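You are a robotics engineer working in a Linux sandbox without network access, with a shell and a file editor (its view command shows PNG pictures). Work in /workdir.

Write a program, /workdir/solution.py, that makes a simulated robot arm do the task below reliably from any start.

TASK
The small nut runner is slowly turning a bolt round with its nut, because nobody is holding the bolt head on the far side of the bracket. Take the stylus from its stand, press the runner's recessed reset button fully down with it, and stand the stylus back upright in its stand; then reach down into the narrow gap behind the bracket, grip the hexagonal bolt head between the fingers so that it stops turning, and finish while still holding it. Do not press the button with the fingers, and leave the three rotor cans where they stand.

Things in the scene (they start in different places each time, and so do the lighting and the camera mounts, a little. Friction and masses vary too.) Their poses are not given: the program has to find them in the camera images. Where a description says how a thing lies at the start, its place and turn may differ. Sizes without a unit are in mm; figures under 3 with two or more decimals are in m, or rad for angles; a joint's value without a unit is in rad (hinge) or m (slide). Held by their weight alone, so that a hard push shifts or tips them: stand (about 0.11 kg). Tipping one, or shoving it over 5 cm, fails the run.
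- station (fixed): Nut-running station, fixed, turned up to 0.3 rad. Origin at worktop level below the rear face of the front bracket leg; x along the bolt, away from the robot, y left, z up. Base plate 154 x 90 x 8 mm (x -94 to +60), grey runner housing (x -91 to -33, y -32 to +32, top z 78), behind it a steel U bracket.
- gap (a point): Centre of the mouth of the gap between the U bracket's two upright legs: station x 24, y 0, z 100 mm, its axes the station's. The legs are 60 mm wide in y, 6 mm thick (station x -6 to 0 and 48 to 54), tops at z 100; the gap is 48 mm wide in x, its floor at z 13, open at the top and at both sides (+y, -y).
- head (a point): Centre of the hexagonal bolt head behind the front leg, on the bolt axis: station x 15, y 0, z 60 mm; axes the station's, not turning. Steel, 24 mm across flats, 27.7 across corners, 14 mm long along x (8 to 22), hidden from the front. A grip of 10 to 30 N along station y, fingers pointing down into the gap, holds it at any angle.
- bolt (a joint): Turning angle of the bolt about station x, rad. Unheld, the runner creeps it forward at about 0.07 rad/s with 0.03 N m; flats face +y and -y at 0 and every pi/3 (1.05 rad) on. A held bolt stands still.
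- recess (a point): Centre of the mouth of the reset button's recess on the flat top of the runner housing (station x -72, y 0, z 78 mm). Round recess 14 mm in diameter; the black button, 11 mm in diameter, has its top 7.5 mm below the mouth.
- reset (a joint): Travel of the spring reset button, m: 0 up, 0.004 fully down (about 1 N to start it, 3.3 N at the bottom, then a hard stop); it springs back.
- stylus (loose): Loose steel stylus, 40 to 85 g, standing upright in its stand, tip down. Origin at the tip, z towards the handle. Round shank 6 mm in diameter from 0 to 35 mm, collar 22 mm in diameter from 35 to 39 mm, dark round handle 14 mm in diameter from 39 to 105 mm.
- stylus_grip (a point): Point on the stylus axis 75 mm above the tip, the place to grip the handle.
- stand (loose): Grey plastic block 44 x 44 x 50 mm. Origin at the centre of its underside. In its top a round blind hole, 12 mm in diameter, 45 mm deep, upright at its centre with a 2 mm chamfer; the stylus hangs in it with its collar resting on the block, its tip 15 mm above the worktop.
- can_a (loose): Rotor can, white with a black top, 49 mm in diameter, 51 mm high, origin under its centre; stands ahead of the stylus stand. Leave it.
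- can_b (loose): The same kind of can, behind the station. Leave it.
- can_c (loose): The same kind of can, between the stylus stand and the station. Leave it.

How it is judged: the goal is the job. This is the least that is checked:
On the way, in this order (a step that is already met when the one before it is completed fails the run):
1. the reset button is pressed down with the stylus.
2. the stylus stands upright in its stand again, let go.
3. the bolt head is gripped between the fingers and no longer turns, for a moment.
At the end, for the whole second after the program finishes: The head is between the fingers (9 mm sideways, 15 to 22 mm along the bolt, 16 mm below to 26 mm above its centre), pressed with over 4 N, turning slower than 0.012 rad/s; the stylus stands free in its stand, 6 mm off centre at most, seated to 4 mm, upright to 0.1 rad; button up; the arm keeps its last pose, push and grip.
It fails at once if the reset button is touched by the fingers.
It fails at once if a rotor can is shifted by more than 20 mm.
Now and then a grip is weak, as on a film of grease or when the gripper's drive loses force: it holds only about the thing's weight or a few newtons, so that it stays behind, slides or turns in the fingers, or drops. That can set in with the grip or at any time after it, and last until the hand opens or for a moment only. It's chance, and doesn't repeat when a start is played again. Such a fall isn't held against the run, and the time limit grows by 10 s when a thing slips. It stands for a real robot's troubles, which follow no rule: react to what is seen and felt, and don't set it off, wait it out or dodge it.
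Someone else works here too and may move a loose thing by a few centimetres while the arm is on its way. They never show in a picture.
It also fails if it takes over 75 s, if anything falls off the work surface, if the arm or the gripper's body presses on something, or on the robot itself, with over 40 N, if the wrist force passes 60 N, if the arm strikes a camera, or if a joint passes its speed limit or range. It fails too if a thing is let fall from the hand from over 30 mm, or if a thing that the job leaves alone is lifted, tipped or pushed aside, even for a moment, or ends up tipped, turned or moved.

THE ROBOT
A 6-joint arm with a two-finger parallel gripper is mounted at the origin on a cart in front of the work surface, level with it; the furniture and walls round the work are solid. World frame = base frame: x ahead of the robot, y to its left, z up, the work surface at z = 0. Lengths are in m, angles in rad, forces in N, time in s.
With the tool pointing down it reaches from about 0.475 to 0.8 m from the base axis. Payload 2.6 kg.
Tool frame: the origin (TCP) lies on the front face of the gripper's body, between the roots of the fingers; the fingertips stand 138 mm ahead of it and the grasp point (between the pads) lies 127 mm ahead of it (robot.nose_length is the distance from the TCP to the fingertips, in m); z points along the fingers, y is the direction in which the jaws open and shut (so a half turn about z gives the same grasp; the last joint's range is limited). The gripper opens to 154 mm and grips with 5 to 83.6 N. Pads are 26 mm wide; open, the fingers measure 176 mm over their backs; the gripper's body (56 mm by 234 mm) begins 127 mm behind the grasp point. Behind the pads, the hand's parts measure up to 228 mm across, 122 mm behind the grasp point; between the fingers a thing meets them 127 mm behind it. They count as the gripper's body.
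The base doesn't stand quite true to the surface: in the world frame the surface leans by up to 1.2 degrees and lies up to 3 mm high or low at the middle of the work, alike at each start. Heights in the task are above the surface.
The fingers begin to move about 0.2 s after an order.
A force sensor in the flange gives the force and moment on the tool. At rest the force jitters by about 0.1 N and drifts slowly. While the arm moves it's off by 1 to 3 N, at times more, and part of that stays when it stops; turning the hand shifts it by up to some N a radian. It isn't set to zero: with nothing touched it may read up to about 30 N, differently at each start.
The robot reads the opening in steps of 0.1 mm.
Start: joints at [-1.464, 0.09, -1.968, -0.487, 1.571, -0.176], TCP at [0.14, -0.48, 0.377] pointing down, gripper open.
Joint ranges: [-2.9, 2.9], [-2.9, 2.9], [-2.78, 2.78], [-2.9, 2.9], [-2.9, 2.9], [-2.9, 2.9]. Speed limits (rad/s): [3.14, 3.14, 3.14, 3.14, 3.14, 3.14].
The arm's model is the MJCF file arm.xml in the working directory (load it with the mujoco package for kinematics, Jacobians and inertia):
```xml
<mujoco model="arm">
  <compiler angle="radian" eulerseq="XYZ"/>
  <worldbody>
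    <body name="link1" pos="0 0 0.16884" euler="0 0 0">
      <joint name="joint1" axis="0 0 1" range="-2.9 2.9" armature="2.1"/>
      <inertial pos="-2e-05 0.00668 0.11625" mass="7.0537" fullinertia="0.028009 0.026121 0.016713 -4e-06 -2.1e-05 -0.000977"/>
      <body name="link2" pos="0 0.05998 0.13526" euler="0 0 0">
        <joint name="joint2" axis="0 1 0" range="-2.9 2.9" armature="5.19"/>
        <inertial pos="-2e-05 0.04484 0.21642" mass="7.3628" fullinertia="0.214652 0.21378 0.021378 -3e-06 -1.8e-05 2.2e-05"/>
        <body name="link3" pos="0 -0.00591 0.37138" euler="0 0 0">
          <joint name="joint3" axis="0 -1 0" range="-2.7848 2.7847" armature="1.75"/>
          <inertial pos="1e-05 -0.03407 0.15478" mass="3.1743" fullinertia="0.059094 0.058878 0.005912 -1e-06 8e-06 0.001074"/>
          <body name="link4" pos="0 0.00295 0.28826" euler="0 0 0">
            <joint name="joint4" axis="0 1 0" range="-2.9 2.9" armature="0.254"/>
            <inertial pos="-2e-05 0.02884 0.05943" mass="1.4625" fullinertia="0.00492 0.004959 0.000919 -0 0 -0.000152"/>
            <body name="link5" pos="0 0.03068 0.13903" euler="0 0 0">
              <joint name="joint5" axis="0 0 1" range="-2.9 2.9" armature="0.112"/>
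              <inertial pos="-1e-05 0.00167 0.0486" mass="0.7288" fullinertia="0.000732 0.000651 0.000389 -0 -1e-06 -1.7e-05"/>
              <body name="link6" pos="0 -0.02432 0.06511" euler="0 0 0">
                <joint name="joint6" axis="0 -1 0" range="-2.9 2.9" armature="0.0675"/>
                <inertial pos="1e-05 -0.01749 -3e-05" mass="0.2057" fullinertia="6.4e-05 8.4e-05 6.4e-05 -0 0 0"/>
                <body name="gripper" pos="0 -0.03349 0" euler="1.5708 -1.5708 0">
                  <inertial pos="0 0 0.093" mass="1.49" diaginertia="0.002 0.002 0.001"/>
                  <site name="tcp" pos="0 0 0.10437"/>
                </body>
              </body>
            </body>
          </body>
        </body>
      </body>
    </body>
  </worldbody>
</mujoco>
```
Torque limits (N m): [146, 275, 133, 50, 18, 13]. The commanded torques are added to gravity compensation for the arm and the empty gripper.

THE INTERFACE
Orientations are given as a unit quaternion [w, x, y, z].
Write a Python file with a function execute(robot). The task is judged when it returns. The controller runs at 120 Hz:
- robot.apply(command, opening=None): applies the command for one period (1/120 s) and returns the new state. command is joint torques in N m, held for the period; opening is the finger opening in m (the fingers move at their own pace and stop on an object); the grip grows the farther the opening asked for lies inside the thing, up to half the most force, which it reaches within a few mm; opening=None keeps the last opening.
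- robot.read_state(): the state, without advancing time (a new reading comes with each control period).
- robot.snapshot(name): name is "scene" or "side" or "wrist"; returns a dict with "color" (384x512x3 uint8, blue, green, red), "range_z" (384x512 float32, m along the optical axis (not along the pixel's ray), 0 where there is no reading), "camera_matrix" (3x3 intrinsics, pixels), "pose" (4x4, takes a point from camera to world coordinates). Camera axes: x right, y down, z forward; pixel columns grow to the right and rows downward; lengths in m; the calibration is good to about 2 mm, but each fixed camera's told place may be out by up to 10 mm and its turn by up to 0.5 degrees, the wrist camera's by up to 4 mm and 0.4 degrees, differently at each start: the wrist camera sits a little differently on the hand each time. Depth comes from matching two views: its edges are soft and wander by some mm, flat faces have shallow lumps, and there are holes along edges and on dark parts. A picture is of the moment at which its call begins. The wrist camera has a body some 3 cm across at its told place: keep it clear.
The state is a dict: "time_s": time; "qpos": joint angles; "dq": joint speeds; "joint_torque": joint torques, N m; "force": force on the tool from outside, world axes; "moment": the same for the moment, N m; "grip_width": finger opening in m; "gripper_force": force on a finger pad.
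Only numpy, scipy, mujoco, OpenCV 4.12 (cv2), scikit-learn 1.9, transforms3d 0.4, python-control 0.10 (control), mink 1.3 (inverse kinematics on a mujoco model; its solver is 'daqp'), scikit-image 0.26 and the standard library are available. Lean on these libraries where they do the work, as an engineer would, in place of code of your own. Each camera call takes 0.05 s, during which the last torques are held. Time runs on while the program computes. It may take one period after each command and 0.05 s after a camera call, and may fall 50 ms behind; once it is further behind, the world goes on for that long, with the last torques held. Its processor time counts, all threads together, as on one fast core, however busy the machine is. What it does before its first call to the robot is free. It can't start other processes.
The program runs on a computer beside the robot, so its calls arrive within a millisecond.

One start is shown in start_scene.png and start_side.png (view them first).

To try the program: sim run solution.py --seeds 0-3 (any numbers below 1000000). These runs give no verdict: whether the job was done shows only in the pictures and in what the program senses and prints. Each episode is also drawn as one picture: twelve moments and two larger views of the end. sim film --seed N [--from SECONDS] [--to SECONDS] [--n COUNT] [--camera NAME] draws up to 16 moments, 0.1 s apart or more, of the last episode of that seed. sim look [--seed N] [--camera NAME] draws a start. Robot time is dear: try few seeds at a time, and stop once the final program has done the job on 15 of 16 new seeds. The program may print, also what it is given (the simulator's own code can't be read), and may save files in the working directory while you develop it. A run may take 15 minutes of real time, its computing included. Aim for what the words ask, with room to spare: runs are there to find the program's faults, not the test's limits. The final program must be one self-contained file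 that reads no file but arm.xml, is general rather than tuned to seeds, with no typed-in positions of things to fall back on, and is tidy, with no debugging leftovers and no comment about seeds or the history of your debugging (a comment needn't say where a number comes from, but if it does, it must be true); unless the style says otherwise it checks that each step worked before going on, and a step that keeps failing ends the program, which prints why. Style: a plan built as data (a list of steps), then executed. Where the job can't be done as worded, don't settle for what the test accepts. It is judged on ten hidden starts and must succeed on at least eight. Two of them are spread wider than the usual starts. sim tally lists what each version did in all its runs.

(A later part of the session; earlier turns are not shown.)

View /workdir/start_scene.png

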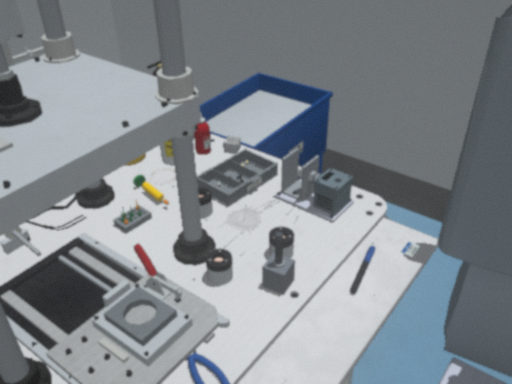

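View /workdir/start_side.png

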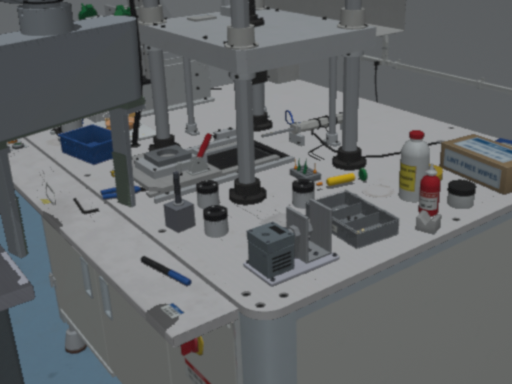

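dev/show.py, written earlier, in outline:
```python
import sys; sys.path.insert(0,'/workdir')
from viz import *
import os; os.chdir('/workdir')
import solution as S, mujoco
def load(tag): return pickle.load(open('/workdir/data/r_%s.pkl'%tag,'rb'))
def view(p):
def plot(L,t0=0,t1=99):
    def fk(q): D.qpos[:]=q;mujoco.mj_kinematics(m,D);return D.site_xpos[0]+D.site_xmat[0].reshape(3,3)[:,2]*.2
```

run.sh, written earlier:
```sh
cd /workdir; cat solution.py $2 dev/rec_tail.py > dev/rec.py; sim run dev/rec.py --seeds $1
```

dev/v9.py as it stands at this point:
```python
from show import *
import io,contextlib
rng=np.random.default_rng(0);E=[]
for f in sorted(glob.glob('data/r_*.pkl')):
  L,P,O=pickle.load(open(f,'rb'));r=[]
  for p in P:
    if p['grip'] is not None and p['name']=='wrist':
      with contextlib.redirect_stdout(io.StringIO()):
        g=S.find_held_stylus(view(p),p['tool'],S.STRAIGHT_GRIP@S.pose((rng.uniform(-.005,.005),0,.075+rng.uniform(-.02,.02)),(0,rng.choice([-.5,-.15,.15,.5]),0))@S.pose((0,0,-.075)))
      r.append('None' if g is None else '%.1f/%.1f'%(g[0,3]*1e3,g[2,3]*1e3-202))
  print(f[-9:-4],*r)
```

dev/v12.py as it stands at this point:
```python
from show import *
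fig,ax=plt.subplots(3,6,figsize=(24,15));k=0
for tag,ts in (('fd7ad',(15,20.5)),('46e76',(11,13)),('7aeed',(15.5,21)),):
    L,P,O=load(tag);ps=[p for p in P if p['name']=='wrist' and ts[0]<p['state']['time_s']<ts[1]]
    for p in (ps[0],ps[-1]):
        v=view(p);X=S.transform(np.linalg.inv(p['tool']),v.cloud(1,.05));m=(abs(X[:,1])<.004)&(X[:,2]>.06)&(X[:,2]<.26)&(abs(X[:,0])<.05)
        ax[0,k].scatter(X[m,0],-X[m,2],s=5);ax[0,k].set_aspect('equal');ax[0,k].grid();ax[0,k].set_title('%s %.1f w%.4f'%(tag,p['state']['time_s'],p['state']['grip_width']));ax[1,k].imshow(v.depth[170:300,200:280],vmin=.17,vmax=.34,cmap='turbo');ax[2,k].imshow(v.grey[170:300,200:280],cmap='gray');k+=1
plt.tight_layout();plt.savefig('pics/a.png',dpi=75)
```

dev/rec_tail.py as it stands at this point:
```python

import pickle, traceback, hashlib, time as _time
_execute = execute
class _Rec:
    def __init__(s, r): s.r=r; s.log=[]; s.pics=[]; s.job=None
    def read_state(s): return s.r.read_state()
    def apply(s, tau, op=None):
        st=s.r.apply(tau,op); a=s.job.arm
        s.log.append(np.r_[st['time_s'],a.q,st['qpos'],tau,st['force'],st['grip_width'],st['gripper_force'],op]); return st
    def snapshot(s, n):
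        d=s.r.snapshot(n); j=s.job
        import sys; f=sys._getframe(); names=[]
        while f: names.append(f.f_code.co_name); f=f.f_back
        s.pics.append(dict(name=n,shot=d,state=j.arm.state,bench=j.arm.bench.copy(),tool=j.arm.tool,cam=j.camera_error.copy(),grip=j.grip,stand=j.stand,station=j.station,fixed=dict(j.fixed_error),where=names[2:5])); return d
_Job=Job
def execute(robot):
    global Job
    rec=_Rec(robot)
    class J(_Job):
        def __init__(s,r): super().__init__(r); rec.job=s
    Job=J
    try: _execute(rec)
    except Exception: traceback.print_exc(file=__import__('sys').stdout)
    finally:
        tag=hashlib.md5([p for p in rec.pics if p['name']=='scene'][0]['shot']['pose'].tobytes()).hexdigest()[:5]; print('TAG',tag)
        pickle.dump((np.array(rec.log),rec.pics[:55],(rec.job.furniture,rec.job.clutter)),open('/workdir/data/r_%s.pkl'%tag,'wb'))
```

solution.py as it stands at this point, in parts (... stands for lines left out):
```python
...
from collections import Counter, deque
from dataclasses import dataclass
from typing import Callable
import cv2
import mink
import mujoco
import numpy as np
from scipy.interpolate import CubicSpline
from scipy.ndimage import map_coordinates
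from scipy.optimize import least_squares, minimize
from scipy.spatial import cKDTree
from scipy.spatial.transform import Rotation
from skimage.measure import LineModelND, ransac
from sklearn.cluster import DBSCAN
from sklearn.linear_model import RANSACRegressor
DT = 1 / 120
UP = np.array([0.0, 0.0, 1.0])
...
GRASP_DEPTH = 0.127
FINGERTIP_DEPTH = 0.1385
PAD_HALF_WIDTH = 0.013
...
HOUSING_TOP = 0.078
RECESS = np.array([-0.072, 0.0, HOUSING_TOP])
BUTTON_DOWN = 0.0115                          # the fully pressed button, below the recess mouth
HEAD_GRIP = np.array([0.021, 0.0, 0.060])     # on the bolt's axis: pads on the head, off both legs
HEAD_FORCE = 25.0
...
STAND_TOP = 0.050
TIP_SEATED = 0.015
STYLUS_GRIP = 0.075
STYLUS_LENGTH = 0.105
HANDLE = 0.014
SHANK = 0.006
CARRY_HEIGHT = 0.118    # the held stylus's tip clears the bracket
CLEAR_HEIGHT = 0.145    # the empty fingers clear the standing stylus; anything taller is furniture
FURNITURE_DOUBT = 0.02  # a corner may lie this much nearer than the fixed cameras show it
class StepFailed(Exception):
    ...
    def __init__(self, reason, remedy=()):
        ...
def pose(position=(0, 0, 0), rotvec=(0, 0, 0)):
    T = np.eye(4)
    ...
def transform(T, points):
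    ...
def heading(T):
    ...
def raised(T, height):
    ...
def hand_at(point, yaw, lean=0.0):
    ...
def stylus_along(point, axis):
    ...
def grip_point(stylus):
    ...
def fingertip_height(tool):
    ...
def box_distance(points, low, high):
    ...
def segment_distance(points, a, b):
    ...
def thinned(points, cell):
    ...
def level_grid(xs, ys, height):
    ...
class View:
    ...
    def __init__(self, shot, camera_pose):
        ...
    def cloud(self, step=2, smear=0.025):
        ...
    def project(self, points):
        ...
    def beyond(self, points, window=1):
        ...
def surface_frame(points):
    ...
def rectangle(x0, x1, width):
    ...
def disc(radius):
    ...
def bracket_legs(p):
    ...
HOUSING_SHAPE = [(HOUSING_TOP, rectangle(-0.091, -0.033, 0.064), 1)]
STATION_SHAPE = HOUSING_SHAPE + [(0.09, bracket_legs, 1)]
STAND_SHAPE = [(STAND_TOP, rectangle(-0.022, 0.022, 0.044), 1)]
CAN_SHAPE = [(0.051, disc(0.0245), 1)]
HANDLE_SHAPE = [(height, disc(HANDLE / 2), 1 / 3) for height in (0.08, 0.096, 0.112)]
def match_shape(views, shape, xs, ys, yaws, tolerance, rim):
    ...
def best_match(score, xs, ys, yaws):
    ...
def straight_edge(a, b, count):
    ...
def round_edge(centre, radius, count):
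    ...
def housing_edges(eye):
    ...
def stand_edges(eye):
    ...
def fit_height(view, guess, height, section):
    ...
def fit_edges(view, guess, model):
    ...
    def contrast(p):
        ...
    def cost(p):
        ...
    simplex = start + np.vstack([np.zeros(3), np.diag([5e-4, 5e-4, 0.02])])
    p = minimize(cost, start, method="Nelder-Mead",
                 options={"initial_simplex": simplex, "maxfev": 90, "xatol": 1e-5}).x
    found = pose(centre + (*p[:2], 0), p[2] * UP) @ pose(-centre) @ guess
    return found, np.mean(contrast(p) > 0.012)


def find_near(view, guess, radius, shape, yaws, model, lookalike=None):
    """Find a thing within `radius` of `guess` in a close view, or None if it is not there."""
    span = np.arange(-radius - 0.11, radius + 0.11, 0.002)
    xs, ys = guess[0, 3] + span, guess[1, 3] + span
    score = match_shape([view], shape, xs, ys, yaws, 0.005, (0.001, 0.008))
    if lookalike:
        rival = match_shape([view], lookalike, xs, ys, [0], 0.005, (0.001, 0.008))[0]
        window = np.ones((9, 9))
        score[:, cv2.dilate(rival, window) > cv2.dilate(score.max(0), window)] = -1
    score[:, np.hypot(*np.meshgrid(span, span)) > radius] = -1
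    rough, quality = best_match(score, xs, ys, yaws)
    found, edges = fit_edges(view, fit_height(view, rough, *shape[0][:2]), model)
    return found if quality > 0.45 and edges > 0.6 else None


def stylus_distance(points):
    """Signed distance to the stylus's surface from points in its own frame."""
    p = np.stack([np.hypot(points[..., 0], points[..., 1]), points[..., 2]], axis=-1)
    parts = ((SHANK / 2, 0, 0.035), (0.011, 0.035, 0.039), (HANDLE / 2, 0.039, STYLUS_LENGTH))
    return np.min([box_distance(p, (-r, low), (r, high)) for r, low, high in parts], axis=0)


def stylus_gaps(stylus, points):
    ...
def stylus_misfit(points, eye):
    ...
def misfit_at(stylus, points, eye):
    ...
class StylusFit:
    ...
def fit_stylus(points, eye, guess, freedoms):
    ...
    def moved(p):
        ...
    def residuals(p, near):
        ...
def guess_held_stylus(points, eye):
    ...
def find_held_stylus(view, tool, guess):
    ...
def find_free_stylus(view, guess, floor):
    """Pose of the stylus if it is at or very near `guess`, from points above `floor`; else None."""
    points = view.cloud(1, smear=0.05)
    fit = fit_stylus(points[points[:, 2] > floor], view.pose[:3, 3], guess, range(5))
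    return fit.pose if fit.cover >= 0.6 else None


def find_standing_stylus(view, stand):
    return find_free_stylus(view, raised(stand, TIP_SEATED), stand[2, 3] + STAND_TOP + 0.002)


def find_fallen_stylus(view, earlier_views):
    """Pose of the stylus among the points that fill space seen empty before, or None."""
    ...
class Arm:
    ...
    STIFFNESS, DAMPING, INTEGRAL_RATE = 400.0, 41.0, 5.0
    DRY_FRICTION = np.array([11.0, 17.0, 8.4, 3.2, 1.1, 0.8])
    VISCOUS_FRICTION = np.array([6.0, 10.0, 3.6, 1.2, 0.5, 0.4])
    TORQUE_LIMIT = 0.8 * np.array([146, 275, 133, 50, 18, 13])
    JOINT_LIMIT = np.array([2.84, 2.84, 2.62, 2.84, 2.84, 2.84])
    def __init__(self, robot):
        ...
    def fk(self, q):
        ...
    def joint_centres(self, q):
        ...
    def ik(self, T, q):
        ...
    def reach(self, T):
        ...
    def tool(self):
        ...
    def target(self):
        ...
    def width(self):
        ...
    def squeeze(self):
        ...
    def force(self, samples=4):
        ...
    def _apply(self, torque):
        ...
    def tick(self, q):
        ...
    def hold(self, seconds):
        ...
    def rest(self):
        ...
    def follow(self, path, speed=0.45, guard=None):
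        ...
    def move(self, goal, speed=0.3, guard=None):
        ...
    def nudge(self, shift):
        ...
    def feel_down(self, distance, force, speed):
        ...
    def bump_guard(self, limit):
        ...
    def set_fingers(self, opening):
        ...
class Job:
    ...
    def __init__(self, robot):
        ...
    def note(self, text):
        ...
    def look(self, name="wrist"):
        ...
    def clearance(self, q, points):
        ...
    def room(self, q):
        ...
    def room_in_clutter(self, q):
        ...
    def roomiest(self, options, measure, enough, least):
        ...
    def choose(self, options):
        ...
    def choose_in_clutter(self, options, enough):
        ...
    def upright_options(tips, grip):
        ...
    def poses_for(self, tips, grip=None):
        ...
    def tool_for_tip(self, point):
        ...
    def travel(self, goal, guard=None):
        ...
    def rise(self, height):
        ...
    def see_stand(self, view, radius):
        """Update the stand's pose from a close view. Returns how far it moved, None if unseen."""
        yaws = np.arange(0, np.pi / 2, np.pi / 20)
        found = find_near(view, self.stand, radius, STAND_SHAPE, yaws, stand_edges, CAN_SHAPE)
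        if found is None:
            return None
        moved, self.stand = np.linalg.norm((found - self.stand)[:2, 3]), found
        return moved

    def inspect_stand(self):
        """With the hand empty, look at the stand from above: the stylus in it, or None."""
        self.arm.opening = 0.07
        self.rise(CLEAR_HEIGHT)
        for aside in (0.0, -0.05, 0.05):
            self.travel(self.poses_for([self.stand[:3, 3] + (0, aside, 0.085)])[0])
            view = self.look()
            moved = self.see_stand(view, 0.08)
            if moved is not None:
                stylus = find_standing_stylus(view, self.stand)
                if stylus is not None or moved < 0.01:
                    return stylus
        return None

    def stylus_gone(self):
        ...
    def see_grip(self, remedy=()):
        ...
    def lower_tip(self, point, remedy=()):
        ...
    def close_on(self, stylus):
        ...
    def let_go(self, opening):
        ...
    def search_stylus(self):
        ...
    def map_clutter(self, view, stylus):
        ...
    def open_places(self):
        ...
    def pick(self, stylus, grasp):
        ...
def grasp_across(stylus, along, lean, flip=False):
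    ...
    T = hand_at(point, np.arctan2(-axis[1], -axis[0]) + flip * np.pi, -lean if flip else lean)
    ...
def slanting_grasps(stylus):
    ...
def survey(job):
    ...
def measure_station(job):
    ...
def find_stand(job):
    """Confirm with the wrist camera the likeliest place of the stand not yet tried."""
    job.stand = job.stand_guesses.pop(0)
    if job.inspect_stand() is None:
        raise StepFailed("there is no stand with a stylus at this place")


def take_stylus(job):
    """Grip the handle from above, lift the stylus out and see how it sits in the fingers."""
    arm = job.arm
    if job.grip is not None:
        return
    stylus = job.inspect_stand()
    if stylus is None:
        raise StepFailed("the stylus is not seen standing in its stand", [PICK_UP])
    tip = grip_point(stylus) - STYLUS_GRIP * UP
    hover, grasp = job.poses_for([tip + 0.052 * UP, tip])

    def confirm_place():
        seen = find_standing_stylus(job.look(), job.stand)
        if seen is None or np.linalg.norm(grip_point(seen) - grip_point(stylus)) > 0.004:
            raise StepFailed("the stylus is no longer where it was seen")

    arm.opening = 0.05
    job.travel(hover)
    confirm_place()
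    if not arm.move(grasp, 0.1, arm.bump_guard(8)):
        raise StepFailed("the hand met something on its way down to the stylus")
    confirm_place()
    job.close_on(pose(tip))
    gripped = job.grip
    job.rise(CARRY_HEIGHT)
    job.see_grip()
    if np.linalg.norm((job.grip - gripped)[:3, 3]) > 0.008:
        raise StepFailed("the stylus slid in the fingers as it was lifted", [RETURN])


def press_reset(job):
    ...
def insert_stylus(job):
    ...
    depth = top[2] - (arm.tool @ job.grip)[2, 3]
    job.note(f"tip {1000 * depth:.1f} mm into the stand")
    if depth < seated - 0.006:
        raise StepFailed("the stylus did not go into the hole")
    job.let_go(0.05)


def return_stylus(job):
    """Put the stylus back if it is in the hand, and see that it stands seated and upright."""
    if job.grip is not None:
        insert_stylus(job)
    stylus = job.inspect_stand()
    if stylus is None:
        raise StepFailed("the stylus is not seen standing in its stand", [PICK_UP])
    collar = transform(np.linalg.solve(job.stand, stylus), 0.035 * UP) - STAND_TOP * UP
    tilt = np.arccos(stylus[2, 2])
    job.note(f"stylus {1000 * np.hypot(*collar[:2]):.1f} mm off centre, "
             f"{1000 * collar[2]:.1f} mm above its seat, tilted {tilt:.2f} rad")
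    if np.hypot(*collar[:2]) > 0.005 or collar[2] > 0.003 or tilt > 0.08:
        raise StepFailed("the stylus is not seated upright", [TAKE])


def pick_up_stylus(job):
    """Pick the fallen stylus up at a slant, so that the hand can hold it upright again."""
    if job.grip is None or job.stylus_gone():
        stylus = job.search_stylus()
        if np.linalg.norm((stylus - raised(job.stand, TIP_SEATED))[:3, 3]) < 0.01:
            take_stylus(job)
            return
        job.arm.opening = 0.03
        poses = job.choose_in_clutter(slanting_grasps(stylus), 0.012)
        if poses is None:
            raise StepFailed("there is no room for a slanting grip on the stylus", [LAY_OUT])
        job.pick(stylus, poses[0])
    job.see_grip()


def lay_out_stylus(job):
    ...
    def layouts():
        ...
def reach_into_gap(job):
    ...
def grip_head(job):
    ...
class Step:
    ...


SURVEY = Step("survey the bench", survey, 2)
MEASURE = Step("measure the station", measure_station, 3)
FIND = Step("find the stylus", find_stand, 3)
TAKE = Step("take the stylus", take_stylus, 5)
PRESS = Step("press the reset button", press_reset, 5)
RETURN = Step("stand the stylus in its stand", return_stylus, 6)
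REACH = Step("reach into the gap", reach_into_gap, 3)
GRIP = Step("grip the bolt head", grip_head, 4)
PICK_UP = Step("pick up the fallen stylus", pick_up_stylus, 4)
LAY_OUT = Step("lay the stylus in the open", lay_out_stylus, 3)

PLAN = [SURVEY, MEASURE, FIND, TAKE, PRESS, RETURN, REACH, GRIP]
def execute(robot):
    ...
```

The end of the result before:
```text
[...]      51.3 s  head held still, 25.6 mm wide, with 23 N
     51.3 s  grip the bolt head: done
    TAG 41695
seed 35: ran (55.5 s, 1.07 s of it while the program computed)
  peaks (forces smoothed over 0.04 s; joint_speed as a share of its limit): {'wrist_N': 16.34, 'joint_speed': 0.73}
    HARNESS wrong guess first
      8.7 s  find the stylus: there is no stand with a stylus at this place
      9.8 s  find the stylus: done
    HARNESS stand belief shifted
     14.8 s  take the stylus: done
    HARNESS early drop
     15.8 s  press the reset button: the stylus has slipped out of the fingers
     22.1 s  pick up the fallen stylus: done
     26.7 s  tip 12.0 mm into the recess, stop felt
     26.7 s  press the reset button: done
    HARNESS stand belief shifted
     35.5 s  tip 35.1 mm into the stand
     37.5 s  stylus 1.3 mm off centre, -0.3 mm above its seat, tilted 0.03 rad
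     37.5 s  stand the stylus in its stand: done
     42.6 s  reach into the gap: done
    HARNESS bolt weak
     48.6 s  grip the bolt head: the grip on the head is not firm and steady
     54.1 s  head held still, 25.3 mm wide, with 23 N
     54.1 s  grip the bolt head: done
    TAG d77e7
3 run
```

```bash
cd /workdir; sim film --seed 12 --from 26.5 --to 31.5 --n 12 --camera wrist
```

```bash
cd /workdir; cp $(ls -t pics/part_*_12.png | head -1) pics/b.png
```

View /workdir/pics/b.png

```text
picture: /workdir/pics/part_1_12.png
```

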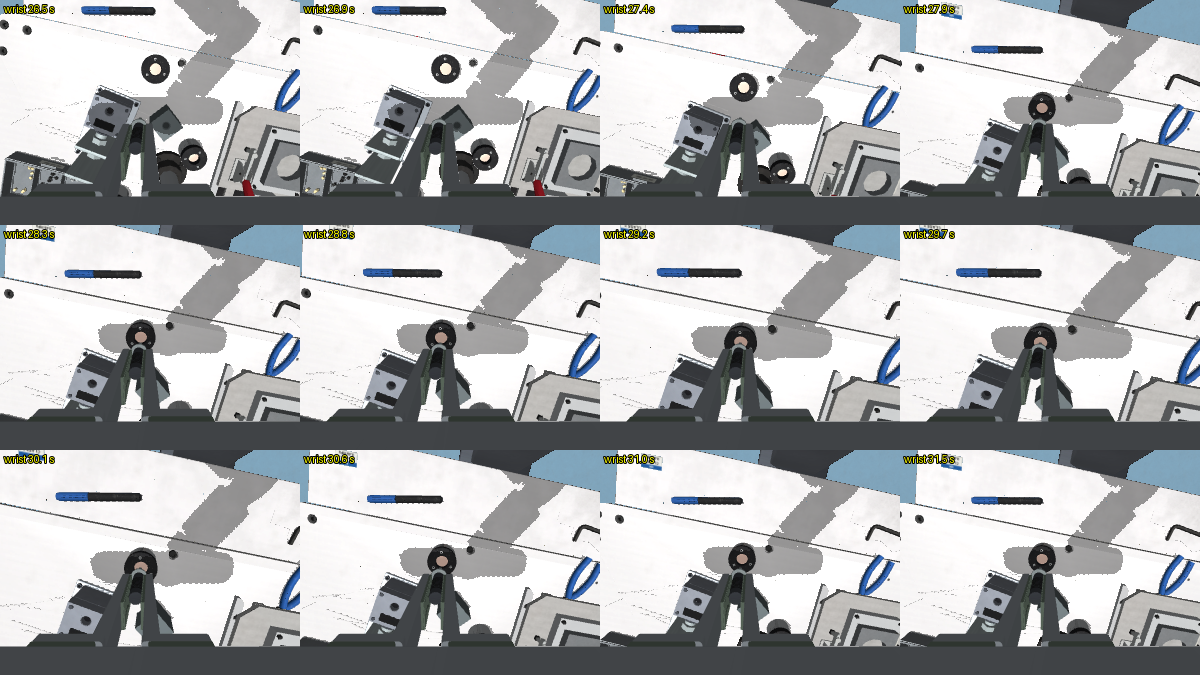

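```bash
cd /workdir/dev; rm ../data/r_c1b71.pkl; cat > v18.py <<'E'
from show import *
from scipy.ndimage import map_coordinates
F=[];yaws=np.arange(0,np.pi/2,np.pi/20)
for f in sorted(glob.glob('data/r_*.pkl')):
    L,P,O=pickle.load(open(f,'rb'))
    W=[p for p in P if p['name']=='wrist' and p['stand'] is not None and p['cam'].any() and p['where'][0] in('find_stand','inspect_stand','take_stylus','return_stylus','see_grip')]
    for p in W[1::2][:6]:
        v=view(p);st=P[-1]['stand'];sp=np.arange(-.25,.25,.002);xs,ys=st[0,3]+sp,st[1,3]+sp;D=np.hypot(*np.meshgrid(sp,sp))
        sq=S.match_shape([v],S.STAND_SHAPE,xs,ys,yaws,.005,(.001,.008));di=S.match_shape([v],S.CAN_SHAPE,xs,ys,[0],.005,(.001,.008))[0];sq[:,D>.14]=-1
        for k in range(3):
            T,q=S.best_match(sq,xs,ys,yaws);near=np.hypot(*np.meshgrid(xs-T[0,3],ys-T[1,3]));sq[:,near<.04]=-1
            if q<.4: break
            G,e=S.fit_edges(v,S.fit_height(v,T,*S.STAND_SHAPE[0][:2]),S.stand_edges)
            def g(X):
                X=S.transform(G,X);X=X[~(v.beyond(X,3)<-.02)];u,w,_=v.project(X);return map_coordinates(v.grey,[w,u],order=1) if len(X)>3 else [np.nan]
            top=np.median(g(S.round_edge(.05*S.UP,.018,32)[:,0]))
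            X=v.cloud(4);X=X[abs(X[:,2])<.003];u,w,_=v.project(X);tb=np.percentile(map_coordinates(v.grey,[w,u],order=0),75) if len(X) else np.nan
            F.append([np.linalg.norm((T-st)[:2,3])<.012,q,di[near<.008].max(),e,top/tb,np.linalg.norm((T-st)[:2,3])])
F=np.array(F,float);np.save('data/F.npy',F);fig,ax=plt.subplots(1,3,figsize=(21,7));c=np.where(F[:,0]>0,'g','r')
ax[0].scatter(F[:,1],F[:,1]-F[:,2],c=c);ax[1].scatter(F[:,1],F[:,3],c=c);ax[2].scatter(F[:,1],F[:,4],c=c)
for a,t in zip(ax,('sq-disc','edges','top/table')):a.grid();a.set_title(t)
plt.tight_layout();plt.savefig('pics/a.png',dpi=80)
E
python v18.py
```

View /workdir/pics/a.png

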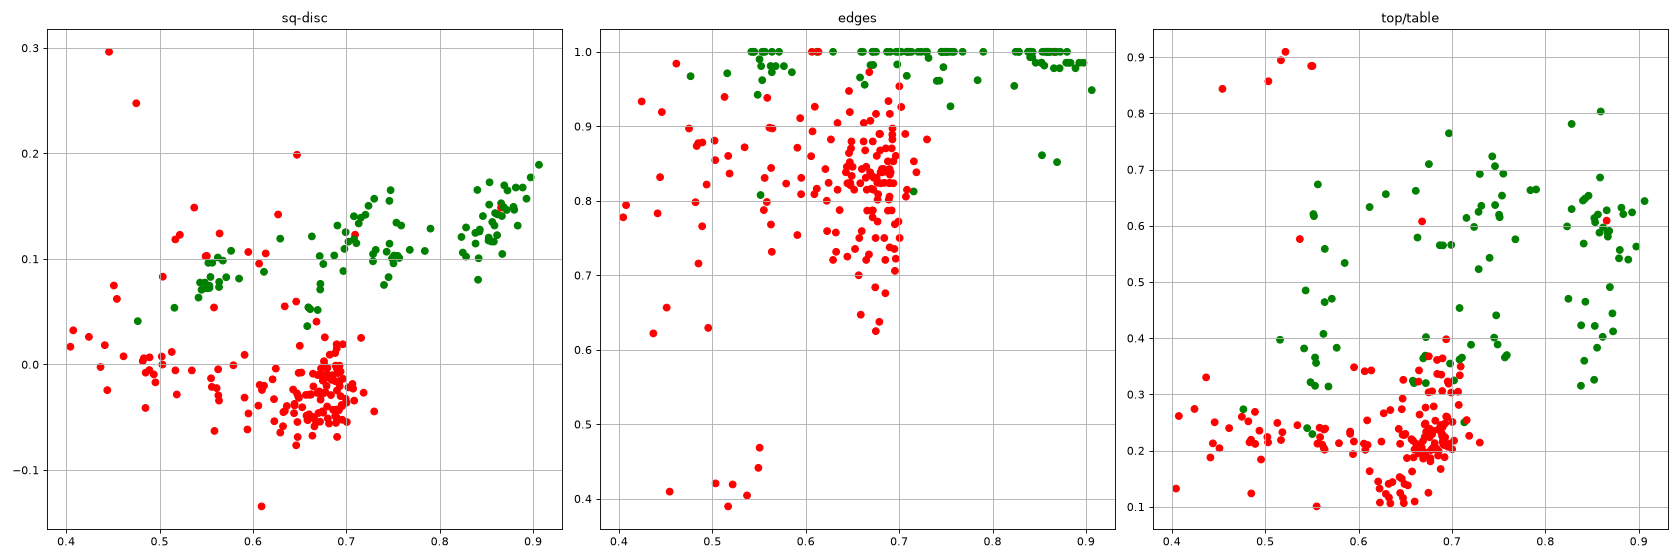

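```bash
cd /workdir/dev; python - <<'E'
s=open('v18.py').read()
s=s.replace("sq[:,D>.14]=-1","sq0=sq.copy();sq[:,D>.14]=-1").replace("st=P[-1]['stand'];","st=p['stand'];").replace("e,top/tb,","e,q-sq0[(int(round(S.heading(T)/(np.pi/20)))+5)%10][near<.006].max(),").replace("top/table","anisotropy").replace("W[1::2][:6]","W[2::2][:6]")
s=s.replace("F=np.array(F,float)","F=np.array(F,float);print(F[(F[:,0]==0)&(F[:,4]>.06)].round(3));print(F[(F[:,0]==1)&(F[:,4]<.1)].round(3))")
open('v18.py','w').write(s)
E
python v18.py
```

View /workdir/pics/a.png

```text
[[0.    0.698 0.732 0.926 0.072 0.085]
 [0.    0.472 0.437 0.728 0.08  0.074]
 [0.    0.725 0.643 1.    0.189 0.038]
 [0.    0.69  0.694 0.868 0.103 0.067]
 [0.    0.83  0.72  1.    0.24  0.04 ]
 [0.    0.499 0.406 0.382 0.148 0.14 ]
 [0.    0.643 0.7   0.88  0.065 0.075]
 [0.    0.511 0.396 0.382 0.182 0.14 ]
 [0.    0.554 0.447 0.473 0.16  0.14 ]
 [0.    0.863 0.749 1.    0.274 0.018]
 [0.    0.514 0.381 0.39  0.177 0.116]
 [0.    0.734 0.731 0.846 0.084 0.139]
 [0.    0.697 0.681 0.889 0.068 0.125]
 [0.    0.517 0.405 0.382 0.157 0.14 ]
 [0.    0.526 0.407 0.375 0.174 0.14 ]
 [0.    0.745 0.641 1.    0.189 0.04 ]
 [0.    0.533 0.416 0.368 0.163 0.114]
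 [0.    0.51  0.393 0.397 0.171 0.117]
 [0.    0.534 0.425 0.394 0.167 0.139]
 [0.    0.704 0.713 0.897 0.081 0.087]]
[[1.    0.705 0.704 0.794 0.026 0.003]
 [1.    0.661 0.689 0.684 0.049 0.004]]
```

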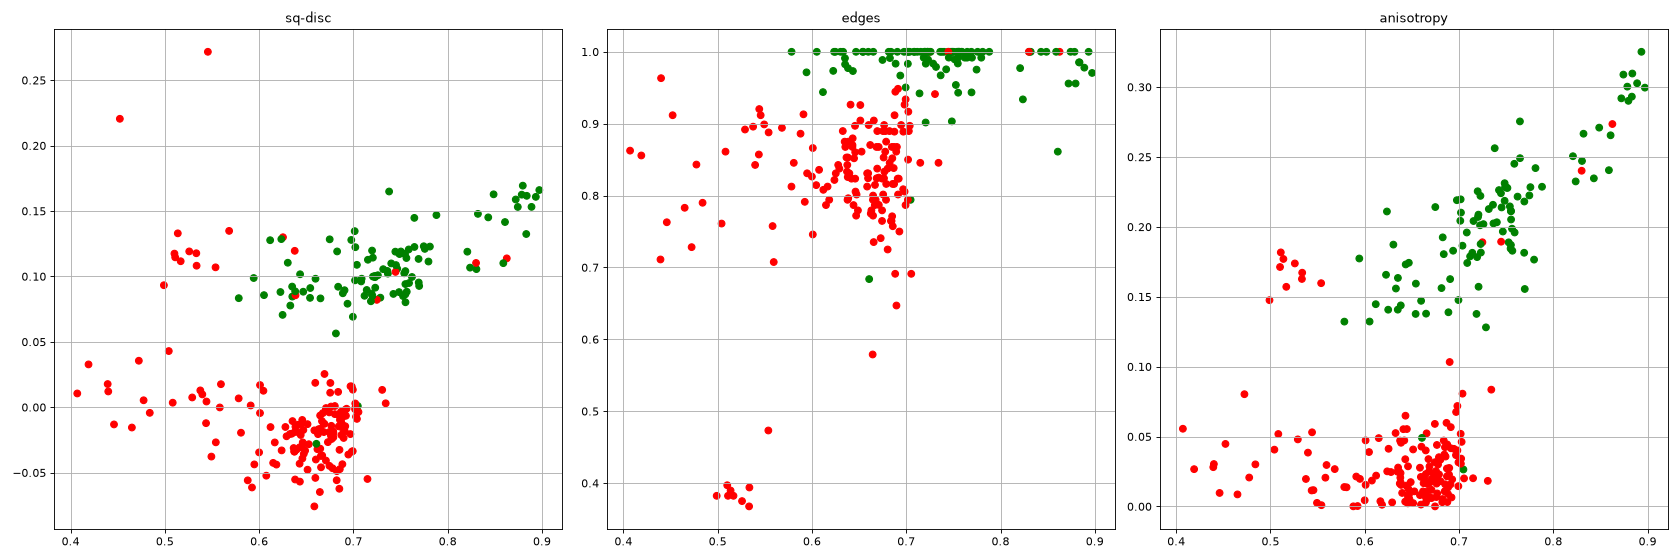

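```bash
cd /workdir; cat > dev/edit11.py <<'E'
s=open('solution.py').read()
def between(a,b,new):
    global s
    i=s.index(a);j=s.index(b,i) if b else len(s);s=s[:i]+new+s[j:]
def rep(a,b):
    global s
    assert a in s,a
    s=s.replace(a,b)
between("def find_near","def stylus_distance",'''def find_near(view, guess, radius, shape, yaws, model, sieve=None):
    """Find a thing within `radius` of `guess` in a close view, or None if it is not there."""
    span = np.arange(-radius - 0.11, radius + 0.11, 0.002)
    xs, ys = guess[0, 3] + span, guess[1, 3] + span

    def scores(shape, yaws):
        return match_shape([view], shape, xs, ys, yaws, 0.005, (0.001, 0.008))

    score = scores(shape, yaws)
    if sieve:
        score[~sieve(score, scores)] = -1
    score[:, np.hypot(*np.meshgrid(span, span)) > radius] = -1
    rough, quality = best_match(score, xs, ys, yaws)
    found, edges = fit_edges(view, fit_height(view, rough, *shape[0][:2]), model)
    return found if quality > 0.45 and edges > 0.7 else None


def has_corners(score, scores):
    """Tells the stand from a can: its square fits better than a disc or the square set askew."""
    disc_score = cv2.dilate(scores(CAN_SHAPE, [0])[0], np.ones((7, 7)))
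    askew = [cv2.dilate(layer, np.ones((5, 5))) for layer in np.roll(score, len(score) // 2, axis=0)]
    return (score - disc_score) + (score - askew) > 0.14


def find_stand_near(view, guess, radius):
    quarter_turn = np.arange(10) * np.pi / 20
    return find_near(view, guess, radius, STAND_SHAPE, quarter_turn, stand_edges, has_corners)


''')
rep('''        yaws = np.arange(0, np.pi / 2, np.pi / 20)
        found = find_near(view, self.stand, radius, STAND_SHAPE, yaws, stand_edges, CAN_SHAPE)
''','''        found = find_stand_near(view, self.stand, radius)
''')
open('solution.py','w').write(s)
E
python dev/edit11.py; sed -i 's/rec.pics\[:55\]/rec.pics[:40]/' dev/rec_tail.py; cd dev; cat > v19.py <<'E'
from show import *
import collections
rng=np.random.default_rng(0);C=collections.Counter()
for f in sorted(glob.glob('data/r_*.pkl')):
    L,P,O=pickle.load(open(f,'rb'));st=P[-1]['stand']
    for p in P:
        if p['name']!='wrist' or p['stand'] is None or np.linalg.norm((p['stand']-st)[:2,3])>.004: continue
        tip=S.transform(p['tool'],.202*S.UP) if p['grip'] is None else (p['tool']@p['grip'])[:3,3]
        if np.linalg.norm(tip[:2]-st[:2,3])>.06 or tip[2]<.07 or p['state']['grip_width']<.012: continue
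        a=rng.uniform(0,7);g=S.find_stand_near(view(p),S.pose((.05*np.cos(a),.05*np.sin(a),0))@st,.1)
        e=None if g is None else np.linalg.norm((g-st)[:2,3]);k='none' if e is None else 'ok' if e<.002 else 'off' if e<.01 else 'wrong';C[k]+=1
        if k!='ok': print(f[-9:-4],p['state']['time_s'],p['where'],k,e,tip)
print(C)
E
python v19.py; cd ..; sh dev/run.sh 12,36 dev/misc_t.py > data/log6.txt;  grep -v -e printed -e drawn -e survey -e measure data/log6.txt
```

```text
41695 14.7917 ['see_grip', 'take_stylus', 'run'] off 0.0021368133708261437 [ 0.48270136 -0.13342901  0.11704339]
7aeed 6.25 ['inspect_stand', 'find_stand', 'execute'] off 0.0020259271784179756 [ 0.50080199 -0.06779426  0.08485758]
d77e7 9.8083 ['inspect_stand', 'find_stand', 'run'] off 0.0030973847884098404 [ 0.46116837 -0.01816183  0.08477354]
d77e7 14.825 ['see_grip', 'take_stylus', 'run'] off 0.0029337494022834386 [ 0.46228223 -0.01764913  0.11709448]
Counter({'ok': 148, 'off': 4})
seed 12: ran (51.34 s, 0.64 s of it while the program computed)
  peaks (forces smoothed over 0.04 s; joint_speed as a share of its limit): {'wrist_N': 16.55, 'joint_speed': 0.7}
    HARNESS wrong guess first
      8.0 s  find the stylus: there is no stand with a stylus at this place
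      9.0 s  find the stylus: done
    HARNESS stand belief shifted
     14.1 s  take the stylus: done
    HARNESS early drop
     15.5 s  press the reset button: the stylus has slipped out of the fingers
     21.7 s  pick up the fallen stylus: done
     25.5 s  tip 11.7 mm into the recess, stop felt
     25.5 s  press the reset button: done
    HARNESS stand belief shifted
     32.1 s  tip 34.9 mm into the stand
     34.1 s  stylus 1.3 mm off centre, -0.4 mm above its seat, tilted 0.01 rad
     34.1 s  stand the stylus in its stand: done
     38.8 s  reach into the gap: done
    HARNESS bolt weak
     44.7 s  grip the bolt head: the grip on the head is not firm and steady
     50.0 s  head held still, 26.0 mm wide, with 23 N
     50.0 s  grip the bolt head: done
    TAG c1b71
seed 36: ran (52.22 s, 0.62 s of it while the program computed)
  peaks (forces smoothed over 0.04 s; joint_speed as a share of its limit): {'wrist_N': 13.51, 'joint_speed': 0.73}
    HARNESS wrong guess first
      7.6 s  find the stylus: there is no stand with a stylus at this place
      8.6 s  find the stylus: done
    HARNESS stand belief shifted
     13.7 s  take the stylus: done
    HARNESS early drop
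     14.7 s  press the reset button: the stylus has slipped out of the fingers
     20.9 s  pick up the fallen stylus: done
     25.3 s  tip 11.6 mm into the recess, stop felt
     25.3 s  press the reset button: done
    HARNESS stand belief shifted
     32.8 s  tip 35.0 mm into the stand
     34.8 s  stylus 1.9 mm off centre, -0.3 mm above its seat, tilted 0.04 rad
     34.8 s  stand the stylus in its stand: done
     39.8 s  reach into the gap: done
    HARNESS bolt weak
     45.7 s  grip the bolt head: the grip on the head is not firm and steady
     50.9 s  head held still, 26.5 mm wide, with 23 N
     50.9 s  grip the bolt head: done
    TAG 27189
2 run
```

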